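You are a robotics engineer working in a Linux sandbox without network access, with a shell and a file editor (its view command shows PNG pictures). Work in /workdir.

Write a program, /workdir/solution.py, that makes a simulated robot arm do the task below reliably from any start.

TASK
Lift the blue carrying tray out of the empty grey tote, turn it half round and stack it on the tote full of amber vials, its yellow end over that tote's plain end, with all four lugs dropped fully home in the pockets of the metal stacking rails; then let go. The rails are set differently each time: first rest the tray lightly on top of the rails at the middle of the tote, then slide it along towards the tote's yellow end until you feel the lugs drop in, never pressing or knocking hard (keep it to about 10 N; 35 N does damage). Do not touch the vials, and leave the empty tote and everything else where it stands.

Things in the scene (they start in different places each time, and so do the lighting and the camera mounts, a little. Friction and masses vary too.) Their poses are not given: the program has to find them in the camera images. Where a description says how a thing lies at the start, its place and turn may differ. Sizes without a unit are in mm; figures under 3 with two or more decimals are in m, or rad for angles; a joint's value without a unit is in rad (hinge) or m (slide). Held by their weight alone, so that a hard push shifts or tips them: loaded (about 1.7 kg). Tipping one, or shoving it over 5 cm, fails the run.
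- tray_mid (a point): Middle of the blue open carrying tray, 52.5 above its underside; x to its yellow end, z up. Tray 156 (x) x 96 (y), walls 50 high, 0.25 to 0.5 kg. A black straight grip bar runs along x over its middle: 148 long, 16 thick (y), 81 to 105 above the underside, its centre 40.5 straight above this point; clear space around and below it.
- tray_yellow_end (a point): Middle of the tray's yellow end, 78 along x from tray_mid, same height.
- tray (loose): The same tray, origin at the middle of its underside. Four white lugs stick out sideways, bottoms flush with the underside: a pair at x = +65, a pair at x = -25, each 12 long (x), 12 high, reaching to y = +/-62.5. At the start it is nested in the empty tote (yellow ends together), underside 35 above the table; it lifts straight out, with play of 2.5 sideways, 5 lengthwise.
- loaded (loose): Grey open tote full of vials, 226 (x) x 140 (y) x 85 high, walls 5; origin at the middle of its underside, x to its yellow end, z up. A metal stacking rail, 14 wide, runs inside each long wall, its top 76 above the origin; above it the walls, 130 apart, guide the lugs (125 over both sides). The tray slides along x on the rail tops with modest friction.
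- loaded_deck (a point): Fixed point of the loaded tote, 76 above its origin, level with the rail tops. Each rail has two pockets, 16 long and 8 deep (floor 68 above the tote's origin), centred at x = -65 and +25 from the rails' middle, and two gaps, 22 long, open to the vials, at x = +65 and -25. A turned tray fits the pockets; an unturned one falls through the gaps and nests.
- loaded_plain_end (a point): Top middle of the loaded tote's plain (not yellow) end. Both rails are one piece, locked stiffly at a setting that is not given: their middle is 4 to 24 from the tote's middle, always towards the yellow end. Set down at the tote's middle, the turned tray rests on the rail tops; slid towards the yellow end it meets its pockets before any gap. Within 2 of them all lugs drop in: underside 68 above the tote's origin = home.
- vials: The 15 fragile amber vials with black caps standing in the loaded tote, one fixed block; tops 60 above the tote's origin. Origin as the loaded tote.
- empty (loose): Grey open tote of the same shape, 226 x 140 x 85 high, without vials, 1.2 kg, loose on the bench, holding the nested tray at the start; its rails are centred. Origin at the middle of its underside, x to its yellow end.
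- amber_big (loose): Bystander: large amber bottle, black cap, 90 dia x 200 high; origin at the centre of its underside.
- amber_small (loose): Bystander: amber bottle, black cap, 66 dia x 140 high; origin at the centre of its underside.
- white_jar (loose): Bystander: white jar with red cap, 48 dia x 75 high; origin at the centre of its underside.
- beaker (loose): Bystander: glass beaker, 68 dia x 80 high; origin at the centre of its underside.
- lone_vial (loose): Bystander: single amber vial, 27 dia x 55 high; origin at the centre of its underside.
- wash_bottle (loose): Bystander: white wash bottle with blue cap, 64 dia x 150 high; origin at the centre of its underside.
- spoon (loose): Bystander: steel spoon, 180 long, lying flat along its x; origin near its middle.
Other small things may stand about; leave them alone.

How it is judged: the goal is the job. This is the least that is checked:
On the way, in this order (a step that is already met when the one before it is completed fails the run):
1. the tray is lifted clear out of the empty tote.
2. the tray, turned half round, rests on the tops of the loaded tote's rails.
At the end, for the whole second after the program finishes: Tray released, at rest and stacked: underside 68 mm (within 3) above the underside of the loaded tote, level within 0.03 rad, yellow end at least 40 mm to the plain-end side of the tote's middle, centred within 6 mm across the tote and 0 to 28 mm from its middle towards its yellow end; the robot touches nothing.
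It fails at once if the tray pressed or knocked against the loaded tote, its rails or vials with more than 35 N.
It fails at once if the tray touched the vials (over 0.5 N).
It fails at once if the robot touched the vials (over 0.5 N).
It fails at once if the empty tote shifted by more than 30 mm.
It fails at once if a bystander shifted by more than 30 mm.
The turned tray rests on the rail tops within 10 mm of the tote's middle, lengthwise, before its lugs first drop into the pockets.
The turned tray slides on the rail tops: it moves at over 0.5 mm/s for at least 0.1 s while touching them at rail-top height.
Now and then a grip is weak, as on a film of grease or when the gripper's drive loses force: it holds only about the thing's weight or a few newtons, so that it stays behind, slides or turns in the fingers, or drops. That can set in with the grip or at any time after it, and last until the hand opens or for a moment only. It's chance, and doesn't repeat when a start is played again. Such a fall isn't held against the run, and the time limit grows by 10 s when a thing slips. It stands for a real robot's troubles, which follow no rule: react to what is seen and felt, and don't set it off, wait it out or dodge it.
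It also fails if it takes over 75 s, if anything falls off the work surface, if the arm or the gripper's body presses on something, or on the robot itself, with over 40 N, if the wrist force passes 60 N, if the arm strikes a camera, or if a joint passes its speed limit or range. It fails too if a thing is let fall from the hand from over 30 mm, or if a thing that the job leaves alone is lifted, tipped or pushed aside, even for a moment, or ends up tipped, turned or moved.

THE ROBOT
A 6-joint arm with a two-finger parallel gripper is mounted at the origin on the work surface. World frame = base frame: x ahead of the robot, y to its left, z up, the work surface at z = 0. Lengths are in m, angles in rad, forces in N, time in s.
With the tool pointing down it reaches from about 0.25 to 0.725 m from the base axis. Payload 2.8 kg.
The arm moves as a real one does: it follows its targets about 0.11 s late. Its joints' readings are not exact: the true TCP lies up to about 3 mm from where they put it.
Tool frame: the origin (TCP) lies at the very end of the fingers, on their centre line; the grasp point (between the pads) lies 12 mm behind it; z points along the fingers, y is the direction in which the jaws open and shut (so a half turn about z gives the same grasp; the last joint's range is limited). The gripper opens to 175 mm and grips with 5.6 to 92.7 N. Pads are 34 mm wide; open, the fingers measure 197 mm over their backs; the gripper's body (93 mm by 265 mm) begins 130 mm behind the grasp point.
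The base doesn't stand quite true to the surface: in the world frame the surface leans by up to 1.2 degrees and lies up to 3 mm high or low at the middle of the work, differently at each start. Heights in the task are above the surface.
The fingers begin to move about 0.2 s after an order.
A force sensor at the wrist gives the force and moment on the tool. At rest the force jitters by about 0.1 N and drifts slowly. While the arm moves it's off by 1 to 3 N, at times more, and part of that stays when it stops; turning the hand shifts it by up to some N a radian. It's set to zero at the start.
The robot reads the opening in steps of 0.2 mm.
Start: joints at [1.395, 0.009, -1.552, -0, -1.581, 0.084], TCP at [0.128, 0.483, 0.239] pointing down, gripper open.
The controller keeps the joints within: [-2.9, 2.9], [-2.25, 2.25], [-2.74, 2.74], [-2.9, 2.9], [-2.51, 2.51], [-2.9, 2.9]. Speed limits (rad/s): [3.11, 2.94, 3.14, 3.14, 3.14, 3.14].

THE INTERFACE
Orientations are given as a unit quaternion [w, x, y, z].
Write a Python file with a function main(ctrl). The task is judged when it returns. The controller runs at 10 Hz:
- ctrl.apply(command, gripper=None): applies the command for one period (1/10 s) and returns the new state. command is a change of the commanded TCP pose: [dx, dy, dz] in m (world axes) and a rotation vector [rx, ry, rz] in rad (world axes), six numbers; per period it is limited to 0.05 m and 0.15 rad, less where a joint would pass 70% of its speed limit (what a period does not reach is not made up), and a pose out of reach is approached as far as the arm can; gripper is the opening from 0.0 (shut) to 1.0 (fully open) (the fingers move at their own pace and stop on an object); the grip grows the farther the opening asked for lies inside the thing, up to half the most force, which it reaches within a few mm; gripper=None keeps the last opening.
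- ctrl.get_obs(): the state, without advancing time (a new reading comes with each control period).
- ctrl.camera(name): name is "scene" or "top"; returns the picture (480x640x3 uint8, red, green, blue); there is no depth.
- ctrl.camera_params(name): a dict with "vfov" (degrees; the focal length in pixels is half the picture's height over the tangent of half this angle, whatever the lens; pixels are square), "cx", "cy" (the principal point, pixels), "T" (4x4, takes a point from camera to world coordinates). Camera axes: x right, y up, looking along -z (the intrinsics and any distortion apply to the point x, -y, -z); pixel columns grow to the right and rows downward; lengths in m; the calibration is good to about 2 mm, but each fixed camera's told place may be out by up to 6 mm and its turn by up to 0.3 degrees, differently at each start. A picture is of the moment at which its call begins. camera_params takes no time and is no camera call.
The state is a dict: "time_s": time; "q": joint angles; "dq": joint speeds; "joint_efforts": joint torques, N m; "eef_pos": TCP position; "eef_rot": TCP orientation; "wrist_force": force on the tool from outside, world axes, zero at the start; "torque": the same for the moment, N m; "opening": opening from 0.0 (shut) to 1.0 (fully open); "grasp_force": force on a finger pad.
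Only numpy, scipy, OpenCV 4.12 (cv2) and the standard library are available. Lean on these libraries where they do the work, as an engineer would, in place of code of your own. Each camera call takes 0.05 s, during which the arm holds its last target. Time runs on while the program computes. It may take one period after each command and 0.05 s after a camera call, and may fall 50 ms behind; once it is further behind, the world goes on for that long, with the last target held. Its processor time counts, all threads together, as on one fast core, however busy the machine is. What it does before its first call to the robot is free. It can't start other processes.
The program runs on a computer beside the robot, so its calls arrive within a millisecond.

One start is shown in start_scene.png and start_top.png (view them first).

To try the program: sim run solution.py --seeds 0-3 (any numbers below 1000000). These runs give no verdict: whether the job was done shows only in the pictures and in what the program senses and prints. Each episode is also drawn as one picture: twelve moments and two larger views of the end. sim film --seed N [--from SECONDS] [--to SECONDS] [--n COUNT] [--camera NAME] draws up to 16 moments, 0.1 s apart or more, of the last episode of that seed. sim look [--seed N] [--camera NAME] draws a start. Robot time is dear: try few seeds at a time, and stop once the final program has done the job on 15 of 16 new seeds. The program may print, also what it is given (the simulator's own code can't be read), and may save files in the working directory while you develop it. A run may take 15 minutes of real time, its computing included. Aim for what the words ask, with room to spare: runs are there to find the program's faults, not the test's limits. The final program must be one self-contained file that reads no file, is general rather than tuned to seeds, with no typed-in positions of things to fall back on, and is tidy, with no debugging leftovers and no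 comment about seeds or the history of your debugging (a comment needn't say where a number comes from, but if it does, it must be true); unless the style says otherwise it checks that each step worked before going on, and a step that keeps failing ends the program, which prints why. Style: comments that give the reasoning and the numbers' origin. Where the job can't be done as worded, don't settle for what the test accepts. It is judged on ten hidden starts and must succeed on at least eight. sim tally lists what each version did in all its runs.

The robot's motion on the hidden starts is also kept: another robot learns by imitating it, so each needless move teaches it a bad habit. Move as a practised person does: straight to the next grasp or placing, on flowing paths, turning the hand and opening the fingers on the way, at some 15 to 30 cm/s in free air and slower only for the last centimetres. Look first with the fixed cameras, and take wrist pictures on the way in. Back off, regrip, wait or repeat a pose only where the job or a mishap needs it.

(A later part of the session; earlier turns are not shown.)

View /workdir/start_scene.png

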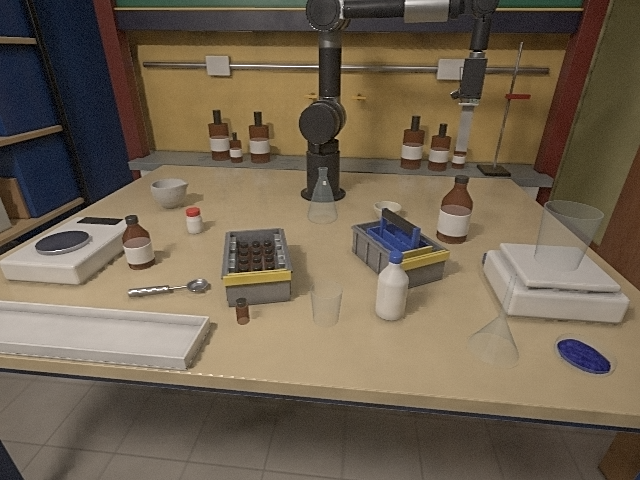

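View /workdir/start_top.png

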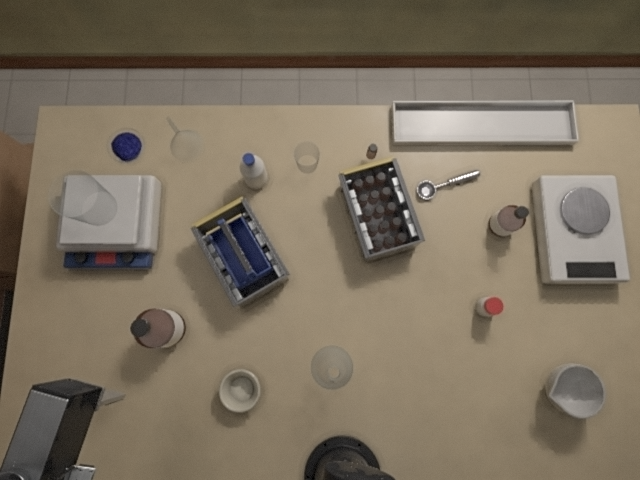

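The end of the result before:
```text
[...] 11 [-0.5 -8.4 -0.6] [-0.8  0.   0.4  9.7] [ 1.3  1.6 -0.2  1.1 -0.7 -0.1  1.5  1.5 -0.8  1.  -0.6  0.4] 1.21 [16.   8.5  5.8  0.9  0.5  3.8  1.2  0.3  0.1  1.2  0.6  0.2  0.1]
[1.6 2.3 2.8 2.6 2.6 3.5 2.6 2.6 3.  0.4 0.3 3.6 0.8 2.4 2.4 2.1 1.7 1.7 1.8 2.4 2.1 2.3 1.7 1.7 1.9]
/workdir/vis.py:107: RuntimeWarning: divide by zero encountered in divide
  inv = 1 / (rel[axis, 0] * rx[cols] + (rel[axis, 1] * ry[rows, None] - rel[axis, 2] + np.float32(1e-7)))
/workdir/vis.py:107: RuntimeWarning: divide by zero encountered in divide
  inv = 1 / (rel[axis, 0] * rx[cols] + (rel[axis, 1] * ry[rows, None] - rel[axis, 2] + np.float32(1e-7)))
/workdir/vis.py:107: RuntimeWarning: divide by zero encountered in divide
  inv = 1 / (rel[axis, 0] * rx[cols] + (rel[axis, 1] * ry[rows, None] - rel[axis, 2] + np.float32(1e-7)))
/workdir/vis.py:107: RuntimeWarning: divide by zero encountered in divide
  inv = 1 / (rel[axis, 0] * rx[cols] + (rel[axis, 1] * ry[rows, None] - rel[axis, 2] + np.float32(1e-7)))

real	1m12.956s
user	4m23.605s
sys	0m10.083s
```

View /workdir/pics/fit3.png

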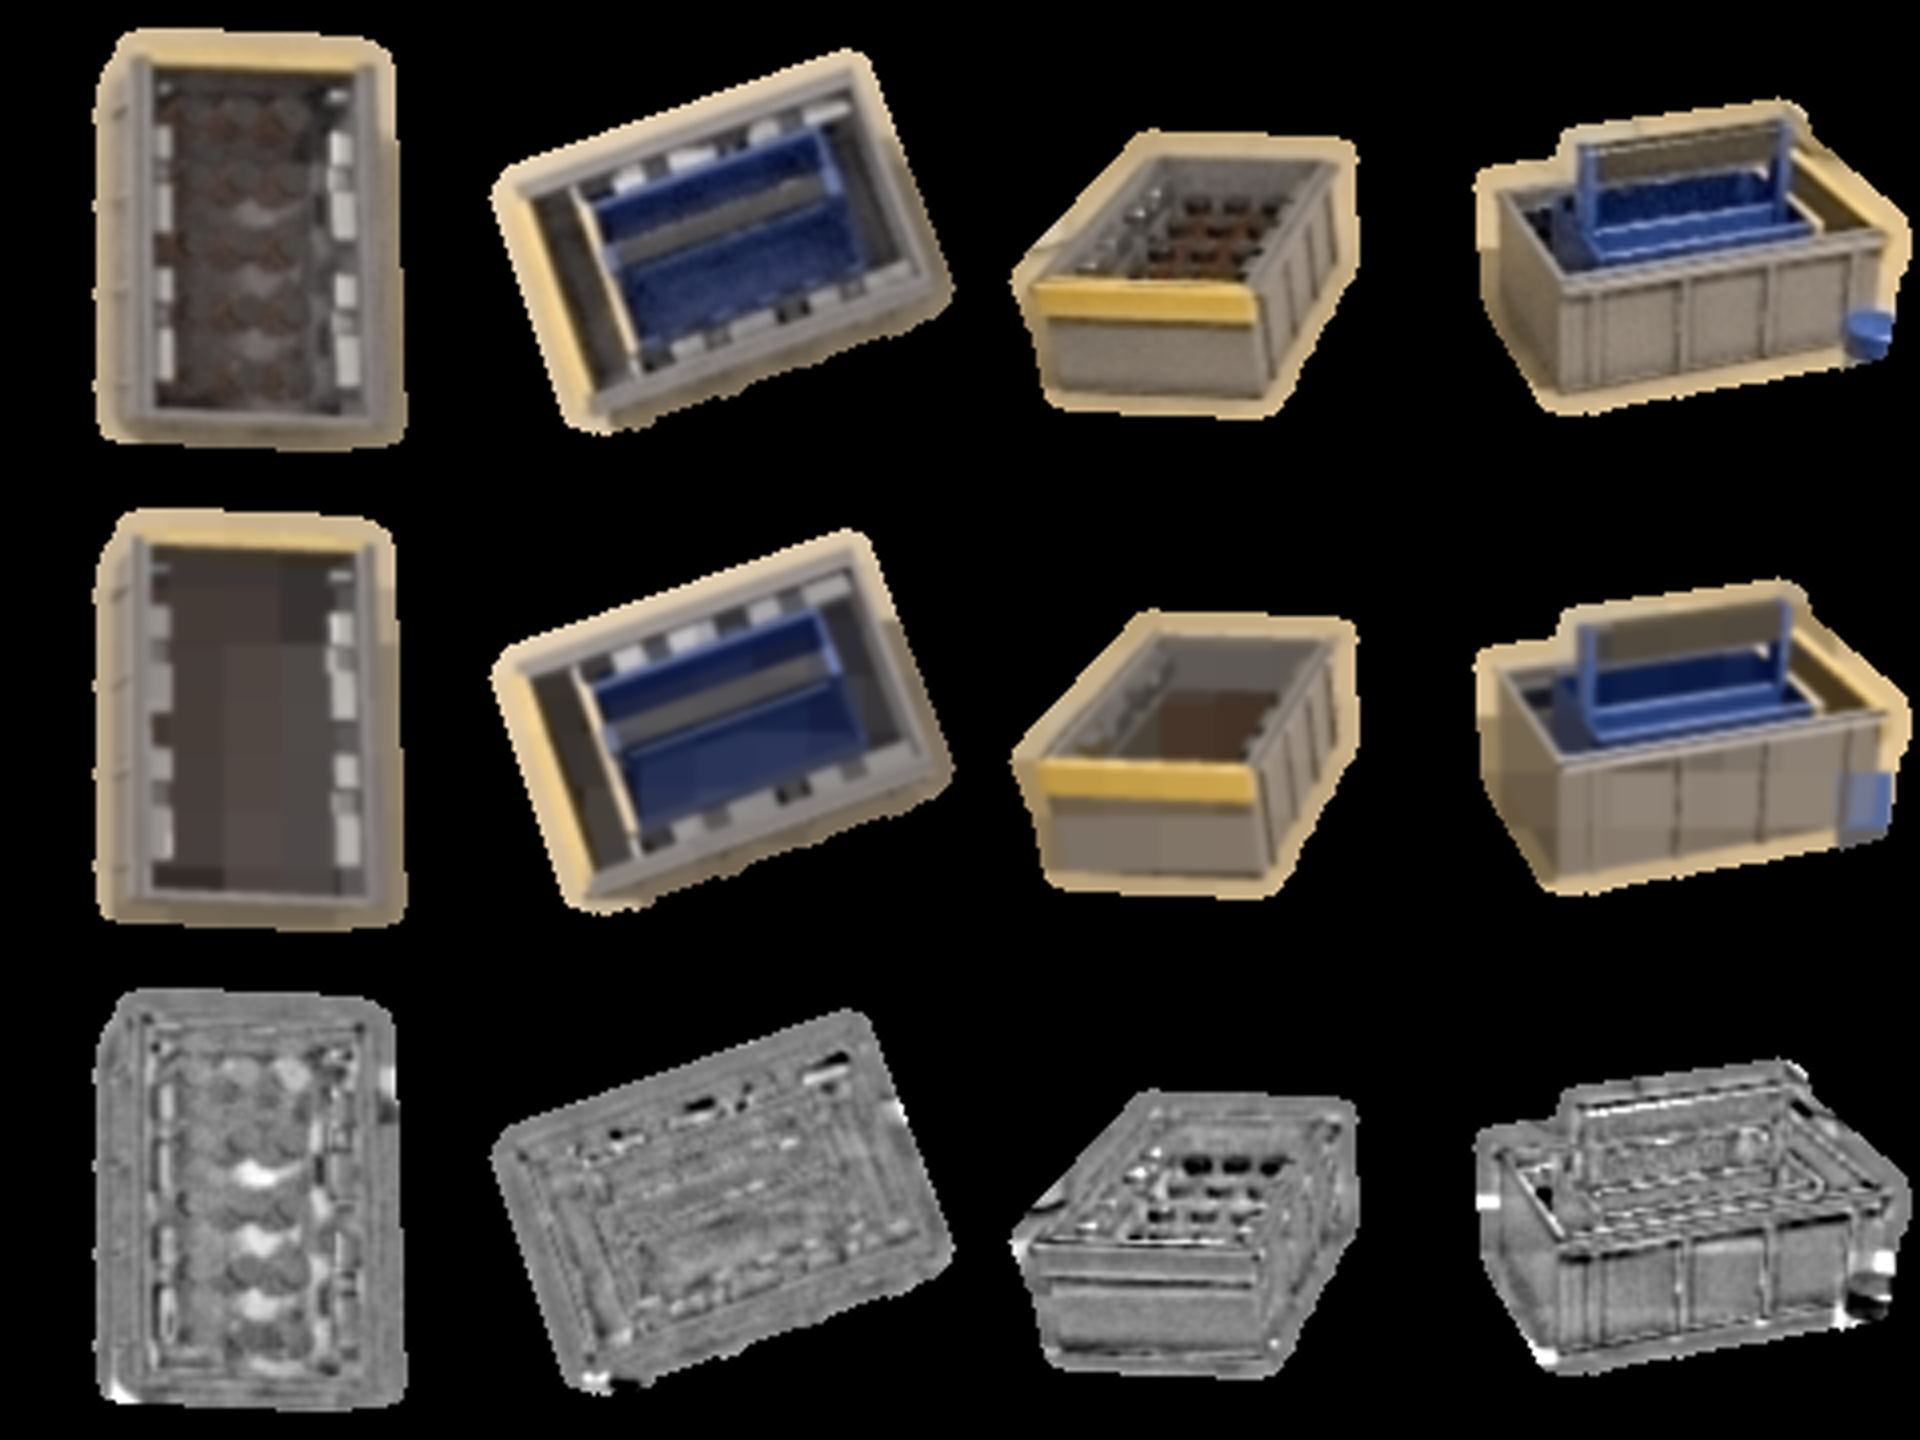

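```bash
cd /workdir; cat > G.json <<'E'
{"lip":76,"lipz0":81,"lipz1":85,"band":117,"bandy":71,"bandz0":63,"bandin":108,"bandz1":85.3,"rib":73,"rib1":30,"rib2":90,"ribw":2.5,"rail0":-104,"railz":62,"tw":44,"post0":66,"post1":74,"posty":9,"postz":105.3,"div":2,"divz":45,"ty0":74,"ty1":80.5,"tyy":48.5,"tyz0":30,"tyz1":50.3,"floor":3,"rail1":81,"vz":38}
E
cat > probe_body.py <<'E'

import pickle
def wrap(a): return (a+np.pi)%(2*np.pi)-np.pi
def yaw_of(T): return np.arctan2(T[1,0],T[0,0])
def mj(t): t=np.clip(t,0,1); return t**3*(10-15*t+6*t*t)
class Arm:
    def __init__(s,c):
        s.c=c; s.o=c.get_obs(); s.cmd=s.T(); s.log=[]; s.tag=''; s.g=1
    def T(s):
        T=np.eye(4); T[:3,:3]=Rot.from_quat(np.roll(s.o['eef_rot'],-1)).as_matrix(); T[:3,3]=s.o['eef_pos']; return T
    def step(s,T=None,g=None):
        T=s.cmd if T is None else T
        if g is not None: s.g=g
        s.o=s.c.apply(np.r_[T[:3,3]-s.cmd[:3,3],Rot.from_matrix(T[:3,:3]@s.cmd[:3,:3].T).as_rotvec()],g); s.cmd=T.copy()
        s.log.append(dict(s.o,tag=s.tag,cmd=s.cmd,T=s.T(),g=s.g))
    def go(s,T,dur,turn=None,g=None):
        A=s.cmd.copy(); turn=wrap(yaw_of(T)-yaw_of(A)) if turn is None else turn
        rv=Rot.from_matrix((pose(rotvec=(0,0,turn))@A)[:3,:3].T@T[:3,:3]).as_rotvec()
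        n=int(dur*10)
        for i in range(1,n+1):
            u=mj(i/n); X=pose(rotvec=(0,0,turn*u))@A@pose(rotvec=rv*u); X[:3,3]=A[:3,3]+u*(T[:3,3]-A[:3,3]); s.step(X,g)
    def wait(s,n):
        for _ in range(n): s.step()
    def F(s): return s.o['wrist_force']
def main(ctrl):
    N=('top','scene'); cams=[Camera(ctrl.camera_params(n)) for n in N]; imgs=[ctrl.camera(n) for n in N]
    x,x0,lay=survey(cams,imgs); Tc,b,_=lay(x); L,E,Y=[t[1] for t in b[:3]]
    a=Arm(ctrl); print('t',a.o['time_s'],x[:13].round(4)); out=dict(x=x,x0=x0,imgs=imgs,par=[ctrl.camera_params(n) for n in N],log=a.log,pics=[])
    def pic(): T=a.T(); out['pics'].append((a.tag,T,[ctrl.camera(n) for n in N]))
    P=L@pose((-.002,0,.076),(0,0,np.pi)); best=None
    for fl in (0,np.pi):
        Gh=pose((0,0,.079),(0,0,fl))@pose(rotvec=(np.pi,0,0))
        q=[wrap(np.arctan2(T[1,3],T[0,3])-yaw_of(T@Gh)) for T in (Y,P)]
        if best is None or max(map(abs,q))<best[0]: best=(max(map(abs,q)),Gh,q)
    _,Gh,q=best; print(q)
    def turn(T,q6): return np.arctan2(T[1,3],T[0,3])-q6-(a.o['q'][0]-a.o['q'][5])
    up=lambda T,h:T@pose((0,0,h))
    try:
        a.tag='app'; a.go(up(Y,.13)@Gh,4,turn(Y,q[0]),.25); a.go(Y@Gh,1.3); a.wait(4); pic()
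        a.tag='close'
        for w in np.arange(36,9,-1.5): a.step(g=w/175)
        a.step(g=0);a.wait(5); pic()
        a.tag='lift'; a.go(up(Y,.09)@Gh,1.5); a.wait(4); pic()
        a.tag='carry'; a.go(up(P,.045)@Gh,4,turn(P,q[1])); a.wait(3); pic(); a.go(up(P,.025)@Gh,.7); a.wait(5); pic()
        a.tag='down'; f0=np.mean([l['wrist_force'] for l in a.log[-3:]],0); h=.025
        while h>-.008 and a.F()[2]-f0[2]<7:
            h-=.0006 if a.F()[2]-f0[2]<1 else .0002; a.step(up(P,h)@Gh)
        a.wait(5); print('h',h); pic()
        if h<.005:
            a.tag='side'; h+=.003; a.go(up(P,h)@Gh,.5); a.wait(3); f0=a.F(); ys=[]
            for sg in (1,-1):
                y=0
                while abs(y)<.008 and -sg*(a.F()-f0)@P[:3,1]<3: y+=sg*.0003; a.step(P@pose((0,y,h))@Gh)
                ys.append(y); a.go(up(P,h)@Gh,.5);a.wait(2)
            print('ys',ys); y=np.mean(ys); a.go(P@pose((0,y,h))@Gh,.3); a.wait(2); pic()
            a.tag='slide'; f0=a.F(); xx=0
            while a.F()[2]-f0[2]<4 and h>-.01: h-=.0003; a.step(P@pose((0,y,h))@Gh)
            for _ in range(70):
                f=a.F()-f0
                if f@P[:3,0]>8: break
                xx-=.0005; h+=np.clip((f[2]-5)*.00004,-.0003,.0003); a.step(P@pose((xx,y,h))@Gh)
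            pic()
    finally:
        out.update(P=P,Gh=Gh,Y=Y); pickle.dump(out,open('data/p_%.4f.pkl'%cams[0].T[2,3],'wb'))
E
cat vis.py probe_body.py > probe.py; sim run probe.py --seeds 0-2
cat > pl.py <<'E'
import pickle,sys,numpy as np
np.set_printoptions(precision=2,suppress=True,linewidth=200,floatmode='fixed',sign=' ')
d=pickle.load(open(sys.argv[1],'rb'))
for l in d['log']:
    if l['tag'] not in sys.argv[2].split(','): continue
    B=d['Y'] if l['tag'] in('app','close','lift') else d['P']; iv=np.linalg.inv(B); gi=np.linalg.inv(d['Gh'])
    print('%.1f'%l['time_s'],l['tag'],(iv@l['cmd']@gi)[:3,3]*1e3,(iv@l['T']@gi)[:3,3]*1e3,'F',l['wrist_force']@B[:3,:3],'M',l['torque']@B[:3,:3]*10,'%.1f %.1f %.1f'%(l['g']*175,l['opening']*175,l['grasp_force']))
E
python3 pl.py data/p_1.1952.pkl app,close,lift,carry,down,side,slide | awk 'NR>38'
```

```text
seed 0: ran (22.19 s, 1.09 s of it while the program computed)
  peaks (forces smoothed over 0.04 s; joint_speed as a share of its limit): {'wrist_N': 6.81, 'joint_speed': 0.27}
  printed:
    t 1.1917 [ 2.8000e-03  1.0200e-02 -8.0000e-04  4.6350e-01  2.8080e-01  5.9905e+00
      4.8960e-01 -7.0400e-02  3.7848e+00  9.0000e-04  0.0000e+00  6.0000e-04
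      4.0000e-03]
    [np.float64(-0.7885423226986075), np.float64(0.8389049284907437)]
    h 0.007600000000000006
seed 1: ran (21.7 s, 1.2 s of it while the program computed)
  peaks (forces smoothed over 0.04 s; joint_speed as a share of its limit): {'wrist_N': 7.79, 'joint_speed': 0.36}
  printed:
    t 1.3 [-1.4000e-03  5.2000e-03  1.1500e-02  5.7040e-01 -2.6450e-01  2.6960e-01
      4.3660e-01  3.0220e-01  1.2948e+00 -1.0000e-03  2.0000e-04 -5.0000e-04
      1.9400e-02]
    [np.float64(-0.6904421768015725), np.float64(2.4357410141478253)]
    h 0.010800000000000004
seed 2: ran (22.42 s, 1.12 s of it while the program computed)
  peaks (forces smoothed over 0.04 s; joint_speed as a share of its limit): {'wrist_N': 7.03, 'joint_speed': 0.32}
  printed:
    /workdir/probe.py:107: RuntimeWarning: divide by zero encountered in divide
      inv = 1 / (rel[axis, 0] * rx[cols] + (rel[axis, 1] * ry[rows, None] - rel[axis, 2] + np.float32(1e-7)))
    t 1.2167 [-3.0000e-04  1.9700e-02  4.3000e-03  5.7810e-01  1.5130e-01  6.0341e+00
      5.8090e-01 -1.8280e-01  2.2375e+00  1.4000e-03  2.0000e-04  3.0000e-04
      1.7400e-02]
    [np.float64(0.5987140214509212), np.float64(0.503960922778258)]
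    h 0.005600000000000007
seed 0 drawn, picture: /workdir/pics/film_15_0.png
seed 1 drawn, picture: /workdir/pics/film_15_1.png
seed 2 drawn, picture: /workdir/pics/film_15_2.png
3 run
5.1 app [ -0.01  -0.10 130.00] [ -0.38  -1.32 130.61] F [-1.63  3.83 -0.13] M [ 1.57  0.47 -0.29] 43.8 43.8 0.0
5.2 app [   0.00    0.00  130.00] [ -0.40  -0.60 130.67] F [-1.34  3.94  0.06] M [ 1.48  0.55 -0.20] 43.8 43.8 0.0
5.3 app [  0.00  -0.00 129.47] [ -0.48  -0.40 130.66] F [-1.40  3.72  0.15] M [ 1.19  0.42 -0.23] 43.8 43.8 0.0
5.4 app [   0.00    0.00  126.29] [ -1.22   0.26 130.66] F [-1.55  3.40  0.23] M [ 1.23  0.16 -0.27] 43.8 43.8 0.0
5.5 app [  0.00  -0.00 119.04] [ -2.09   1.07 128.03] F [-1.69  4.14  1.57] M [ 1.73  0.74 -0.33] 43.8 43.8 0.0
5.6 app [  0.00  -0.00 107.46] [ -1.54   0.70 119.76] F [-1.36  3.13  1.17] M [ 1.38  0.48 -0.24] 43.8 43.8 0.0
5.7 app [  0.00   0.00  92.14] [ -0.98   0.38 107.52] F [-1.75  3.85  1.41] M [ 1.29  0.35 -0.28] 43.8 43.8 0.0
5.8 app [-0.00 -0.00 74.34] [-0.59  0.26 91.96] F [-1.49  4.43  0.96] M [ 1.24  0.38 -0.34] 43.8 43.8 0.0
5.9 app [-0.00  0.00 55.66] [-0.28  0.24 74.24] F [-1.17  4.41  0.81] M [ 1.37  0.37 -0.23] 43.8 43.8 0.0
6.0 app [-0.00  0.00 37.86] [  0.06   0.23  55.73] F [-2.57  3.63  0.16] M [ 1.22  0.48 -0.26] 43.8 43.8 0.0
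6.1 app [  0.00   0.00  22.54] [  0.44   0.18  38.05] F [-2.10  3.68 -0.63] M [ 1.38  0.39 -0.46] 43.8 43.8 0.0
6.2 app [-0.00  0.00 10.96] [  0.79   0.11  22.82] F [-1.21  4.08 -0.61] M [ 1.18  0.38 -0.34] 43.8 43.8 0.0
6.3 app [-0.00  0.00  3.71] [  0.83   0.07  11.43] F [-1.04  3.78 -0.58] M [ 1.29  0.53 -0.29] 43.8 43.8 0.0
6.4 app [-0.00 -0.00  0.53] [ 0.74  0.23  4.44] F [-1.55  3.97 -0.72] M [ 1.31  0.41 -0.27] 43.8 43.8 0.0
6.5 app [ 0.00  0.00  0.00] [ 0.50  0.43  1.43] F [-1.50  3.66 -0.55] M [ 1.39  0.41 -0.30] 43.8 43.8 0.0
6.6 app [ 0.00  0.00  0.00] [-0.04  0.44  0.94] F [-1.66  3.64 -0.01] M [ 1.35  0.59 -0.35] 43.8 43.8 0.0
6.7 app [ 0.00  0.00  0.00] [-0.39  0.29  0.94] F [-1.80  3.65  0.17] M [ 1.37  0.50 -0.19] 43.8 43.8 0.0
6.8 app [ 0.00  0.00  0.00] [-0.55  0.14  0.94] F [-1.72  3.61  0.09] M [ 1.30  0.50 -0.21] 43.8 43.8 0.0
6.9 app [ 0.00  0.00  0.00] [-0.50 -0.06  0.78] F [-1.64  3.67  0.27] M [ 1.11  0.40 -0.37] 43.8 43.8 0.0
7.1 close [ 0.00  0.00  0.00] [-0.47 -0.18  0.70] F [-1.60  3.36 -0.02] M [ 1.16  0.49 -0.29] 36.0 43.8 0.0
7.2 close [ 0.00  0.00  0.00] [-0.46 -0.19  0.69] F [-1.73  3.57  0.15] M [ 1.17  0.49 -0.10] 34.5 43.8 0.0
7.3 close [ 0.00  0.00  0.00] [-0.46 -0.20  0.68] F [-1.70  3.30 -0.04] M [ 1.20  0.49 -0.31] 33.0 37.3 0.0
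7.4 close [ 0.00  0.00  0.00] [-0.45 -0.20  0.68] F [-1.63  3.53  0.11] M [ 1.21  0.51 -0.22] 31.5 34.8 0.0
7.5 close [ 0.00  0.00  0.00] [-0.45 -0.20  0.67] F [-1.68  3.50  0.07] M [ 1.28  0.42 -0.22] 30.0 33.3 0.0
7.6 close [ 0.00  0.00  0.00] [-0.45 -0.20  0.67] F [-1.68  3.55  0.05] M [ 1.36  0.31 -0.30] 28.5 31.7 0.0
7.7 close [ 0.00  0.00  0.00] [-0.45 -0.20  0.67] F [-1.95  3.56  0.05] M [ 1.12  0.42 -0.11] 27.0 30.2 0.0
7.8 close [ 0.00  0.00  0.00] [-0.45 -0.20  0.67] F [-1.74  3.55 -0.06] M [ 1.34  0.47 -0.25] 25.5 28.7 0.0
7.9 close [ 0.00  0.00  0.00] [-0.45 -0.20  0.67] F [-1.73  3.63  0.05] M [ 1.21  0.68 -0.27] 24.0 27.3 0.0
8.0 close [ 0.00  0.00  0.00] [-0.45 -0.20  0.67] F [-1.65  3.62  0.00] M [ 1.27  0.56 -0.18] 22.5 25.7 0.0
8.1 close [ 0.00  0.00  0.00] [-0.45 -0.21  0.67] F [-1.73  3.41  0.21] M [ 1.20  0.37 -0.29] 21.0 24.2 0.0
8.2 close [ 0.00  0.00  0.00] [-0.40 -0.24  0.55] F [-1.78  3.54  0.20] M [ 1.29  0.50 -0.27] 19.5 22.6 0.0
8.3 close [ 0.00  0.00  0.00] [-0.38 -0.26  0.50] F [-1.70  3.52  0.01] M [ 1.34  0.36 -0.27] 18.0 21.3 0.0
8.4 close [ 0.00  0.00  0.00] [-0.38 -0.26  0.50] F [-1.52  3.62  0.13] M [ 1.24  0.52 -0.11] 16.5 19.7 0.0
8.5 close [ 0.00  0.00  0.00] [-0.43 -0.20  0.50] F [-1.60  4.63 -0.06] M [ 3.83  0.06 -0.03] 15.0 18.2 0.5
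8.6 close [ 0.00  0.00  0.00] [-0.45 -0.18  0.50] F [-1.74  4.47  0.07] M [ 3.81  0.53  0.01] 13.5 16.8 0.5
8.7 close [ 0.00  0.00  0.00] [-0.46 -0.20  0.51] F [-1.78  3.55  1.46] M [-1.66  1.22 -0.18] 12.0 15.9 37.9
8.8 close [ 0.00  0.00  0.00] [-0.46 -0.20  0.51] F [-1.79  3.67  1.66] M [-1.81  0.88 -0.14] 10.5 15.9 46.3
8.9 close [ 0.00  0.00  0.00] [-0.46 -0.20  0.51] F [-1.71  3.59  1.79] M [-1.76  0.85 -0.09] 0.0 15.9 46.3
9.0 close [ 0.00  0.00  0.00] [-0.46 -0.20  0.51] F [-1.78  3.58  1.76] M [-1.74  0.85 -0.16] 0.0 15.9 46.3
9.1 close [ 0.00  0.00  0.00] [-0.46 -0.20  0.51] F [-1.74  3.49  1.75] M [-1.77  0.76 -0.10] 0.0 15.9 46.3
9.2 close [ 0.00  0.00  0.00] [-0.46 -0.20  0.51] F [-1.61  3.66  1.75] M [-1.64  0.93 -0.21] 0.0 15.9 46.3
9.3 close [ 0.00  0.00  0.00] [-0.46 -0.20  0.51] F [-1.84  3.73  1.57] M [-1.79  0.91 -0.10] 0.0 15.9 46.3
9.4 close [ 0.00  0.00  0.00] [-0.46 -0.20  0.51] F [-1.74  3.46  1.70] M [-1.57  0.85 -0.23] 0.0 15.9 46.3
9.6 lift [-0.00 -0.00  0.24] [-0.46 -0.20  0.51] F [-1.76  3.66  1.67] M [-1.84  0.90 -0.28] 0.0 15.9 46.3
9.7 lift [ 0.00 -0.00  1.73] [-0.46 -0.20  0.51] F [-1.93  3.56  1.70] M [-1.65  0.77 -0.22] 0.0 15.9 46.3
9.8 lift [ 0.00  0.00  5.21] [-0.33 -0.34  0.60] F [-2.93  3.59 -1.63] M [ 0.01  3.69 -0.69] 0.0 15.9 46.3
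9.9 lift [-0.00  0.00 10.97] [ 1.18 -1.67  2.63] F [-0.75  3.39 -4.94] M [ 1.07 -0.15 -0.31] 0.0 15.9 46.3
10.0 lift [-0.00  0.00 18.89] [ 0.83 -1.48  9.10] F [-1.55  2.99 -4.95] M [ 1.37  0.59 -0.41] 0.0 15.9 46.3
10.1 lift [  0.00   0.00  28.57] [-0.04 -0.87 18.56] F [-2.04  3.81 -3.95] M [ 1.35  0.69 -0.33] 0.0 15.9 46.3
10.2 lift [-0.00  0.00 39.39] [-0.56 -0.60 29.22] F [-1.92  3.14 -3.82] M [ 1.25  0.48 -0.30] 0.0 15.9 46.3
10.3 lift [  0.00   0.00  50.61] [-0.84 -0.54 40.44] F [-1.53  3.96 -3.78] M [ 1.21  0.69 -0.38] 0.0 15.9 46.3
10.4 lift [  0.00   0.00  61.43] [-1.03 -0.55 51.76] F [-1.87  3.51 -4.23] M [ 1.22  0.43 -0.16] 0.0 15.9 46.3
10.5 lift [ 0.00 -0.00 71.11] [-1.17 -0.59 62.52] F [-1.53  4.10 -3.64] M [ 1.20  0.64 -0.33] 0.0 15.9 46.3
10.6 lift [-0.00  0.00 79.03] [-1.26 -0.66 72.05] F [-1.90  3.76 -3.14] M [ 1.30  0.61 -0.37] 0.0 15.9 46.3
10.7 lift [-0.00  0.00 84.79] [-1.30 -0.74 79.77] F [-2.01  4.09 -2.84] M [ 1.40  0.59 -0.24] 0.0 15.9 46.3
10.8 lift [  0.00   0.00  88.27] [-1.26 -0.79 85.33] F [-0.92  3.76 -3.17] M [ 1.42  0.49 -0.35] 0.0 15.9 46.3
10.9 lift [-0.00  0.00 89.76] [-1.00 -0.67 88.66] F [-1.69  3.87 -3.18] M [ 1.24  0.55 -0.23] 0.0 15.9 46.3
11.0 lift [ 0.00 -0.00 90.00] [-0.72 -0.57 90.08] F [-1.73  3.59 -3.87] M [ 1.40  0.47 -0.29] 0.0 15.9 46.3
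11.1 lift [ 0.00 -0.00 90.00] [-0.49 -0.55 90.34] F [-1.74  3.70 -3.98] M [ 1.51  0.57 -0.15] 0.0 15.9 46.3
11.2 lift [ 0.00 -0.00 90.00] [-0.39 -0.53 90.34] F [-1.63  3.63 -4.05] M [ 1.26  0.43 -0.31] 0.0 15.9 46.3
11.3 lift [ 0.00 -0.00 90.00] [-0.36 -0.50 90.34] F [-1.55  3.70 -4.22] M [ 1.41  0.47 -0.28] 0.0 15.9 46.3
11.4 lift [ 0.00 -0.00 90.00] [-0.40 -0.45 90.41] F [-1.55  3.75 -3.97] M [ 1.51  0.51 -0.18] 0.0 15.9 46.3
11.6 carry [-127.69  329.40   49.00] [-127.71  328.84   49.53] F [-3.93  0.83 -3.90] M [ 0.33  1.54 -0.18] 0.0 15.9 46.3
11.7 carry [-127.56  329.07   49.00] [-127.73  328.83   49.60] F [-3.93  0.98 -3.92] M [ 0.42  1.57 -0.34] 0.0 15.9 46.3
11.8 carry [-127.23  328.22   48.98] [-127.80  328.82   49.81] F [-4.19  0.87 -4.34] M [ 0.27  1.36 -0.25] 0.0 15.9 46.3
11.9 carry [-126.62  326.64   48.97] [-127.89  328.72   50.13] F [-4.62  1.47 -4.29] M [ 0.88  1.45 -0.41] 0.0 15.9 46.3
12.0 carry [-125.66  324.17   48.94] [-127.83  327.16   50.65] F [-4.34  1.28 -4.06] M [ 0.99  1.62 -0.33] 0.0 15.9 46.3
12.1 carry [-124.31  320.69   48.89] [-127.09  324.06   50.96] F [-4.67  0.97 -3.55] M [ 0.64  1.67 -0.21] 0.0 15.9 46.3
12.2 carry [-122.54  316.12   48.84] [-125.05  320.11   50.38] F [-4.35  1.43 -4.00] M [ 0.74  1.56 -0.27] 0.0 15.9 46.3
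12.3 carry [-120.32  310.39   48.77] [-122.70  315.24   49.87] F [-4.09  0.95 -4.03] M [ 0.41  1.46 -0.36] 0.0 15.9 46.3
12.4 carry [-117.64  303.48   48.68] [-120.21  309.50   49.62] F [-3.97  1.31 -4.14] M [ 0.78  1.55 -0.34] 0.0 15.9 46.3
12.5 carry [-114.50  295.38   48.59] [-117.41  302.52   49.53] F [-4.31  0.84 -3.68] M [ 0.87  1.84 -0.29] 0.0 15.9 46.3
12.6 carry [-110.92  286.13   48.47] [-114.20  294.42   49.45] F [-4.35  1.19 -3.83] M [ 0.80  1.73 -0.39] 0.0 15.9 46.3
12.7 carry [-106.90  275.77   48.35] [-110.53  285.19   49.35] F [-4.56  1.95 -3.81] M [ 0.89  1.78 -0.30] 0.0 15.9 46.3
12.8 carry [-102.48  264.38   48.21] [-106.43  274.86   49.25] F [-4.51  1.56 -3.99] M [ 0.96  1.81 -0.34] 0.0 15.9 46.3
12.9 carry [-97.70 252.04  48.06] [-101.92  263.50   49.13] F [-4.85  2.28 -3.93] M [ 1.10  1.94 -0.37] 0.0 15.9 46.3
13.0 carry [-92.59 238.85  47.90] [-97.04 251.20  49.00] F [-5.34  2.65 -3.70] M [ 1.02  1.96 -0.38] 0.0 15.9 46.3
13.1 carry [-87.19 224.94  47.73] [-91.82 238.08  48.85] F [-5.57  1.86 -4.03] M [ 0.97  1.90 -0.33] 0.0 15.9 46.3
13.2 carry [-81.57 210.44  47.55] [-86.31 224.25  48.71] F [-5.61  2.06 -3.54] M [ 1.04  2.01 -0.42] 0.0 15.9 46.3
13.3 carry [-75.77 195.49  47.37] [-80.38 209.94  48.56] F [-6.01  2.43 -4.35] M [ 1.02  2.30 -0.52] 0.0 15.9 46.3
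13.4 carry [-69.85 180.23  47.19] [-73.82 195.45  48.40] F [-6.34  2.63 -3.65] M [ 0.86  2.11 -0.60] 0.0 15.9 46.3
13.5 carry [-63.87 164.81  47.00] [-67.28 180.65  48.26] F [-5.11  2.83 -3.93] M [ 0.98  1.86 -0.45] 0.0 15.9 46.3
13.6 carry [-57.89 149.39  46.81] [-61.19 165.43  48.20] F [-6.37  3.07 -4.35] M [ 1.03  2.21 -0.69] 0.0 15.9 46.3
13.7 carry [-51.97 134.13  46.63] [-55.08 150.22  48.02] F [-6.32  2.79 -3.79] M [ 1.05  2.20 -0.56] 0.0 15.9 46.3
13.8 carry [-46.17 119.17  46.45] [-49.04 135.18  47.83] F [-6.05  4.54 -3.27] M [ 1.26  2.13 -0.52] 0.0 15.9 46.3
13.9 carry [-40.55 104.66  46.27] [-43.15 120.43  47.66] F [-6.11  4.12 -4.06] M [ 1.44  1.59 -0.55] 0.0 15.9 46.3
14.0 carry [-35.15  90.74  46.10] [-37.68 105.93  47.49] F [-5.97  3.91 -2.80] M [ 1.15  2.43 -0.66] 0.0 15.9 46.3
14.1 carry [-30.04  77.54  45.94] [-32.32  92.11  47.32] F [-5.88  4.11 -3.16] M [ 1.34  2.24 -0.60] 0.0 15.9 46.3
14.2 carry [-25.25  65.18  45.79] [-27.24  79.01  47.16] F [-6.59  4.44 -3.91] M [ 1.40  2.40 -0.61] 0.0 15.9 46.3
14.3 carry [-20.83  53.77  45.65] [-22.50  66.73  47.01] F [-6.79  4.14 -3.58] M [ 1.39  2.29 -0.62] 0.0 15.9 46.3
14.4 carry [-16.81  43.40  45.53] [-18.15  55.36  46.86] F [-7.01  5.01 -3.79] M [ 1.60  2.35 -0.78] 0.0 15.9 46.3
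14.5 carry [-13.22  34.14  45.41] [-14.24  44.98  46.73] F [-6.77  4.56 -3.59] M [ 1.42  2.36 -0.62] 0.0 15.9 46.3
14.6 carry [-10.08  26.03  45.32] [-10.77  35.67  46.61] F [-6.97  4.80 -4.10] M [ 1.56  2.31 -0.87] 0.0 15.9 46.3
14.7 carry [-7.40 19.10 45.23] [-7.76 27.49 46.51] F [-6.86  5.15 -3.95] M [ 1.54  2.43 -0.78] 0.0 15.9 46.3
14.8 carry [-5.17 13.36 45.16] [-5.20 20.48 46.42] F [-6.90  5.44 -3.59] M [ 1.72  2.30 -0.99] 0.0 15.9 46.3
14.9 carry [-3.40  8.78 45.11] [-3.42 14.47 46.37] F [-6.88  5.77 -3.84] M [ 1.59  2.36 -0.80] 0.0 15.9 46.3
15.0 carry [-2.05  5.29 45.06] [-2.17  9.64 46.11] F [-6.51  5.76 -3.68] M [ 2.13  2.02 -0.84] 0.0 15.9 46.3
15.1 carry [-1.09  2.82 45.03] [-1.40  5.73 45.79] F [-6.54  5.36 -3.53] M [ 1.68  2.34 -0.80] 0.0 15.9 46.3
15.2 carry [-0.48  1.24 45.02] [-0.76  3.06 45.63] F [-7.11  5.41 -3.55] M [ 1.70  2.32 -0.97] 0.0 15.9 46.3
15.3 carry [-0.15  0.38 45.00] [-0.36  1.33 45.60] F [-6.92  5.57 -3.81] M [ 2.02  2.40 -0.79] 0.0 15.9 46.3
15.4 carry [-0.02  0.05 45.00] [-0.15  0.37 45.61] F [-7.05  6.04 -3.78] M [ 1.93  2.31 -0.92] 0.0 15.9 46.3
15.5 carry [  0.00   0.00  45.00] [-0.09 -0.04 45.62] F [-6.90  6.02 -3.87] M [ 2.03  2.35 -0.91] 0.0 15.9 46.3
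15.6 carry [  0.00   0.00  45.00] [-0.11 -0.16 45.64] F [-6.89  6.18 -3.73] M [ 2.37  2.34 -0.83] 0.0 15.9 46.3
15.7 carry [  0.00   0.00  45.00] [-0.14 -0.21 45.65] F [-6.98  6.15 -3.94] M [ 2.19  2.51 -0.83] 0.0 15.9 46.3
15.8 carry [  0.00   0.00  45.00] [-0.14 -0.25 45.64] F [-7.20  5.92 -3.97] M [ 2.30  2.51 -0.79] 0.0 15.9 46.3
16.0 carry [-0.00  0.00 44.53] [-0.17 -0.37 45.61] F [-6.87  6.10 -3.78] M [ 2.37  2.35 -0.62] 0.0 15.9 46.3
16.1 carry [  0.00   0.00  42.11] [-0.61 -0.97 45.55] F [-6.92  6.01 -3.67] M [ 2.52  2.13 -0.82] 0.0 15.9 46.3
16.2 carry [  0.00   0.00  37.64] [-1.46 -2.09 44.21] F [-7.68  5.53 -2.90] M [ 1.79  2.70 -0.90] 0.0 15.9 46.3
16.3 carry [-0.00  0.00 32.36] [-0.98 -1.47 39.24] F [-7.19  6.21 -3.47] M [ 2.20  2.14 -0.83] 0.0 15.9 46.3
16.4 carry [ 0.00 -0.00 27.89] [-0.39 -0.69 33.29] F [-6.71  6.44 -3.89] M [ 2.31  2.38 -0.72] 0.0 15.9 46.3
16.5 carry [ 0.00 -0.00 25.47] [-0.10 -0.31 28.62] F [-7.16  5.77 -4.39] M [ 2.25  2.44 -0.80] 0.0 15.9 46.3
16.6 carry [  0.00   0.00  25.00] [-0.03 -0.22 26.19] F [-6.97  5.94 -4.40] M [ 2.25  2.30 -0.86] 0.0 15.9 46.3
16.7 carry [  0.00   0.00  25.00] [-0.14 -0.35 25.68] F [-6.75  5.60 -3.99] M [ 2.11  2.37 -0.77] 0.0 15.9 46.3
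16.8 carry [  0.00   0.00  25.00] [-0.21 -0.45 25.69] F [-6.94  5.86 -4.01] M [ 2.29  2.45 -0.87] 0.0 15.9 46.3
16.9 carry [  0.00   0.00  25.00] [-0.21 -0.45 25.69] F [-7.05  5.78 -3.91] M [ 2.08  2.37 -0.91] 0.0 15.9 46.3
17.0 carry [  0.00   0.00  25.00] [-0.21 -0.44 25.68] F [-6.96  5.80 -3.76] M [ 2.15  2.27 -0.99] 0.0 15.9 46.3
17.1 carry [  0.00   0.00  25.00] [-0.19 -0.42 25.66] F [-7.01  5.74 -3.53] M [ 2.08  2.46 -0.89] 0.0 15.9 46.3
17.3 down [-0.00 -0.00 24.40] [-0.07 -0.27 25.44] F [-6.92  6.15 -3.75] M [ 2.39  2.12 -0.70] 0.0 15.9 46.3
17.4 down [ 0.00 -0.00 23.80] [-0.16 -0.37 25.01] F [-7.25  5.96 -3.74] M [ 2.11  2.38 -0.79] 0.0 15.9 46.3
17.5 down [ 0.00 -0.00 23.20] [-0.14 -0.34 24.47] F [-7.03  6.14 -3.98] M [ 2.36  2.32 -0.83] 0.0 15.9 46.3
17.6 down [-0.00 -0.00 22.60] [-0.16 -0.36 23.96] F [-6.91  5.90 -4.10] M [ 2.32  2.38 -0.80] 0.0 15.9 46.3
17.7 down [ 0.00 -0.00 22.00] [-0.19 -0.39 23.43] F [-6.78  6.03 -4.10] M [ 2.16  2.30 -0.81] 0.0 15.9 46.3
17.8 down [-0.00 -0.00 21.40] [-0.17 -0.35 22.69] F [-6.77  5.96 -3.92] M [ 2.16  2.29 -0.85] 0.0 15.9 46.3
17.9 down [ 0.00 -0.00 20.80] [-0.14 -0.31 22.00] F [-6.80  5.52 -3.91] M [ 2.21  2.37 -0.90] 0.0 15.9 46.3
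18.0 down [-0.00 -0.00 20.20] [-0.15 -0.31 21.38] F [-6.91  5.70 -3.69] M [ 2.20  2.30 -0.90] 0.0 15.9 46.3
18.1 down [  0.00   0.00  19.60] [-0.15 -0.31 20.79] F [-6.89  5.89 -3.52] M [ 1.98  2.52 -0.82] 0.0 15.9 46.3
18.2 down [-0.00  0.00 19.00] [-0.16 -0.31 20.19] F [-6.96  6.01 -3.75] M [ 2.20  2.33 -0.72] 0.0 15.9 46.3
18.3 down [ 0.00 -0.00 18.40] [-0.16 -0.30 19.59] F [-7.20  5.82 -3.76] M [ 1.99  2.52 -0.87] 0.0 15.9 46.3
18.4 down [-0.00  0.00 17.80] [-0.16 -0.30 18.99] F [-7.14  6.06 -3.60] M [ 2.20  2.40 -0.79] 0.0 15.9 46.3
18.5 down [ 0.00 -0.00 17.20] [-0.16 -0.30 18.39] F [-7.29  6.05 -3.54] M [ 2.38  2.68 -0.86] 0.0 15.9 46.3
18.6 down [-0.00 -0.00 16.60] [-0.07 -0.39 17.78] F [-6.95  5.86 -3.36] M [ 2.22  2.39 -0.79] 0.0 15.9 46.3
18.7 down [-0.00 -0.00 16.00] [-0.05 -0.40 17.19] F [-6.94  5.91 -3.73] M [ 2.07  2.44 -0.84] 0.0 15.9 46.3
18.8 down [-0.00 -0.00 15.40] [-0.05 -0.40 16.58] F [-7.09  5.87 -3.67] M [ 2.22  2.43 -0.87] 0.0 15.9 46.3
18.9 down [-0.00  0.00 14.80] [-0.05 -0.40 15.99] F [-7.24  5.83 -3.63] M [ 2.26  2.50 -0.90] 0.0 15.9 46.3
19.0 down [  0.00   0.00  14.20] [-0.06 -0.39 15.38] F [-7.19  6.15 -3.83] M [ 2.26  2.57 -0.89] 0.0 15.9 46.3
19.1 down [-0.00  0.00 13.60] [-0.06 -0.39 14.78] F [-7.23  6.17 -3.87] M [ 2.15  2.39 -0.88] 0.0 15.9 46.3
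19.2 down [ 0.00 -0.00 13.00] [-0.07 -0.39 14.19] F [-6.93  5.80 -3.73] M [ 2.18  2.39 -0.88] 0.0 15.9 46.3
19.3 down [-0.00 -0.00 12.40] [-0.07 -0.38 13.59] F [-6.97  5.97 -3.89] M [ 2.11  2.54 -0.75] 0.0 15.9 46.3
19.4 down [-0.00  0.00 11.80] [-0.07 -0.38 12.98] F [-6.95  5.79 -3.86] M [ 2.16  2.40 -0.71] 0.0 15.9 46.3
19.5 down [-0.00  0.00 11.20] [-0.08 -0.38 12.39] F [-7.25  5.93 -3.77] M [ 2.07  2.36 -0.93] 0.0 15.9 46.3
19.6 down [-0.00  0.00 10.60] [-0.08 -0.37 11.79] F [-7.09  5.58 -3.77] M [ 1.97  2.47 -0.91] 0.0 15.9 46.3
19.7 down [-0.00  0.00 10.00] [-0.09 -0.37 11.18] F [-7.17  5.72 -3.59] M [ 2.17  2.50 -0.89] 0.0 15.9 46.3
19.8 down [ 0.00  0.00  9.40] [-0.09 -0.37 10.59] F [-6.90  5.65 -3.56] M [ 2.08  2.43 -0.95] 0.0 15.9 46.3
19.9 down [-0.00  0.00  8.80] [-0.09 -0.36  9.99] F [-6.94  5.78 -3.57] M [ 2.02  2.36 -0.81] 0.0 15.9 46.3
20.0 down [ 0.00  0.00  8.20] [-0.12 -0.37  9.46] F [-7.52  6.17 -1.66] M [ 2.81  2.17 -0.74] 0.0 15.9 46.3
20.1 down [-0.00 -0.00  8.00] [-0.21 -0.49  9.20] F [-7.01  6.27  0.80] M [ 1.67 -0.05 -0.81] 0.0 15.9 46.3
20.2 down [ 0.00 -0.00  7.80] [-0.23 -0.49  9.10] F [-7.24  7.04  2.63] M [ 3.45  0.19 -0.58] 0.0 15.9 46.3
20.3 down [-0.00  0.00  7.60] [-0.24 -0.48  8.99] F [-7.42  8.02  4.55] M [ 4.86  0.47 -0.63] 0.0 15.9 46.3
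20.4 down [-0.00  0.00  7.60] [-0.28 -0.51  8.89] F [-7.44  8.42  6.59] M [ 5.25  0.34 -0.66] 0.0 15.9 46.3
20.5 down [-0.00  0.00  7.60] [-0.28 -0.51  8.89] F [-7.28  8.43  6.38] M [ 5.46  0.21 -0.47] 0.0 15.9 46.3
20.6 down [-0.00  0.00  7.60] [-0.28 -0.52  8.89] F [-7.64  8.39  6.51] M [ 5.44  0.15 -0.48] 0.0 15.9 46.3
20.7 down [-0.00  0.00  7.60] [-0.28 -0.51  8.89] F [-7.52  8.37  6.72] M [ 5.52  0.23 -0.58] 0.0 15.9 46.3
20.8 down [-0.00  0.00  7.60] [-0.28 -0.51  8.89] F [-7.49  8.48  6.39] M [ 5.34  0.21 -0.57] 0.0 15.9 46.3
```

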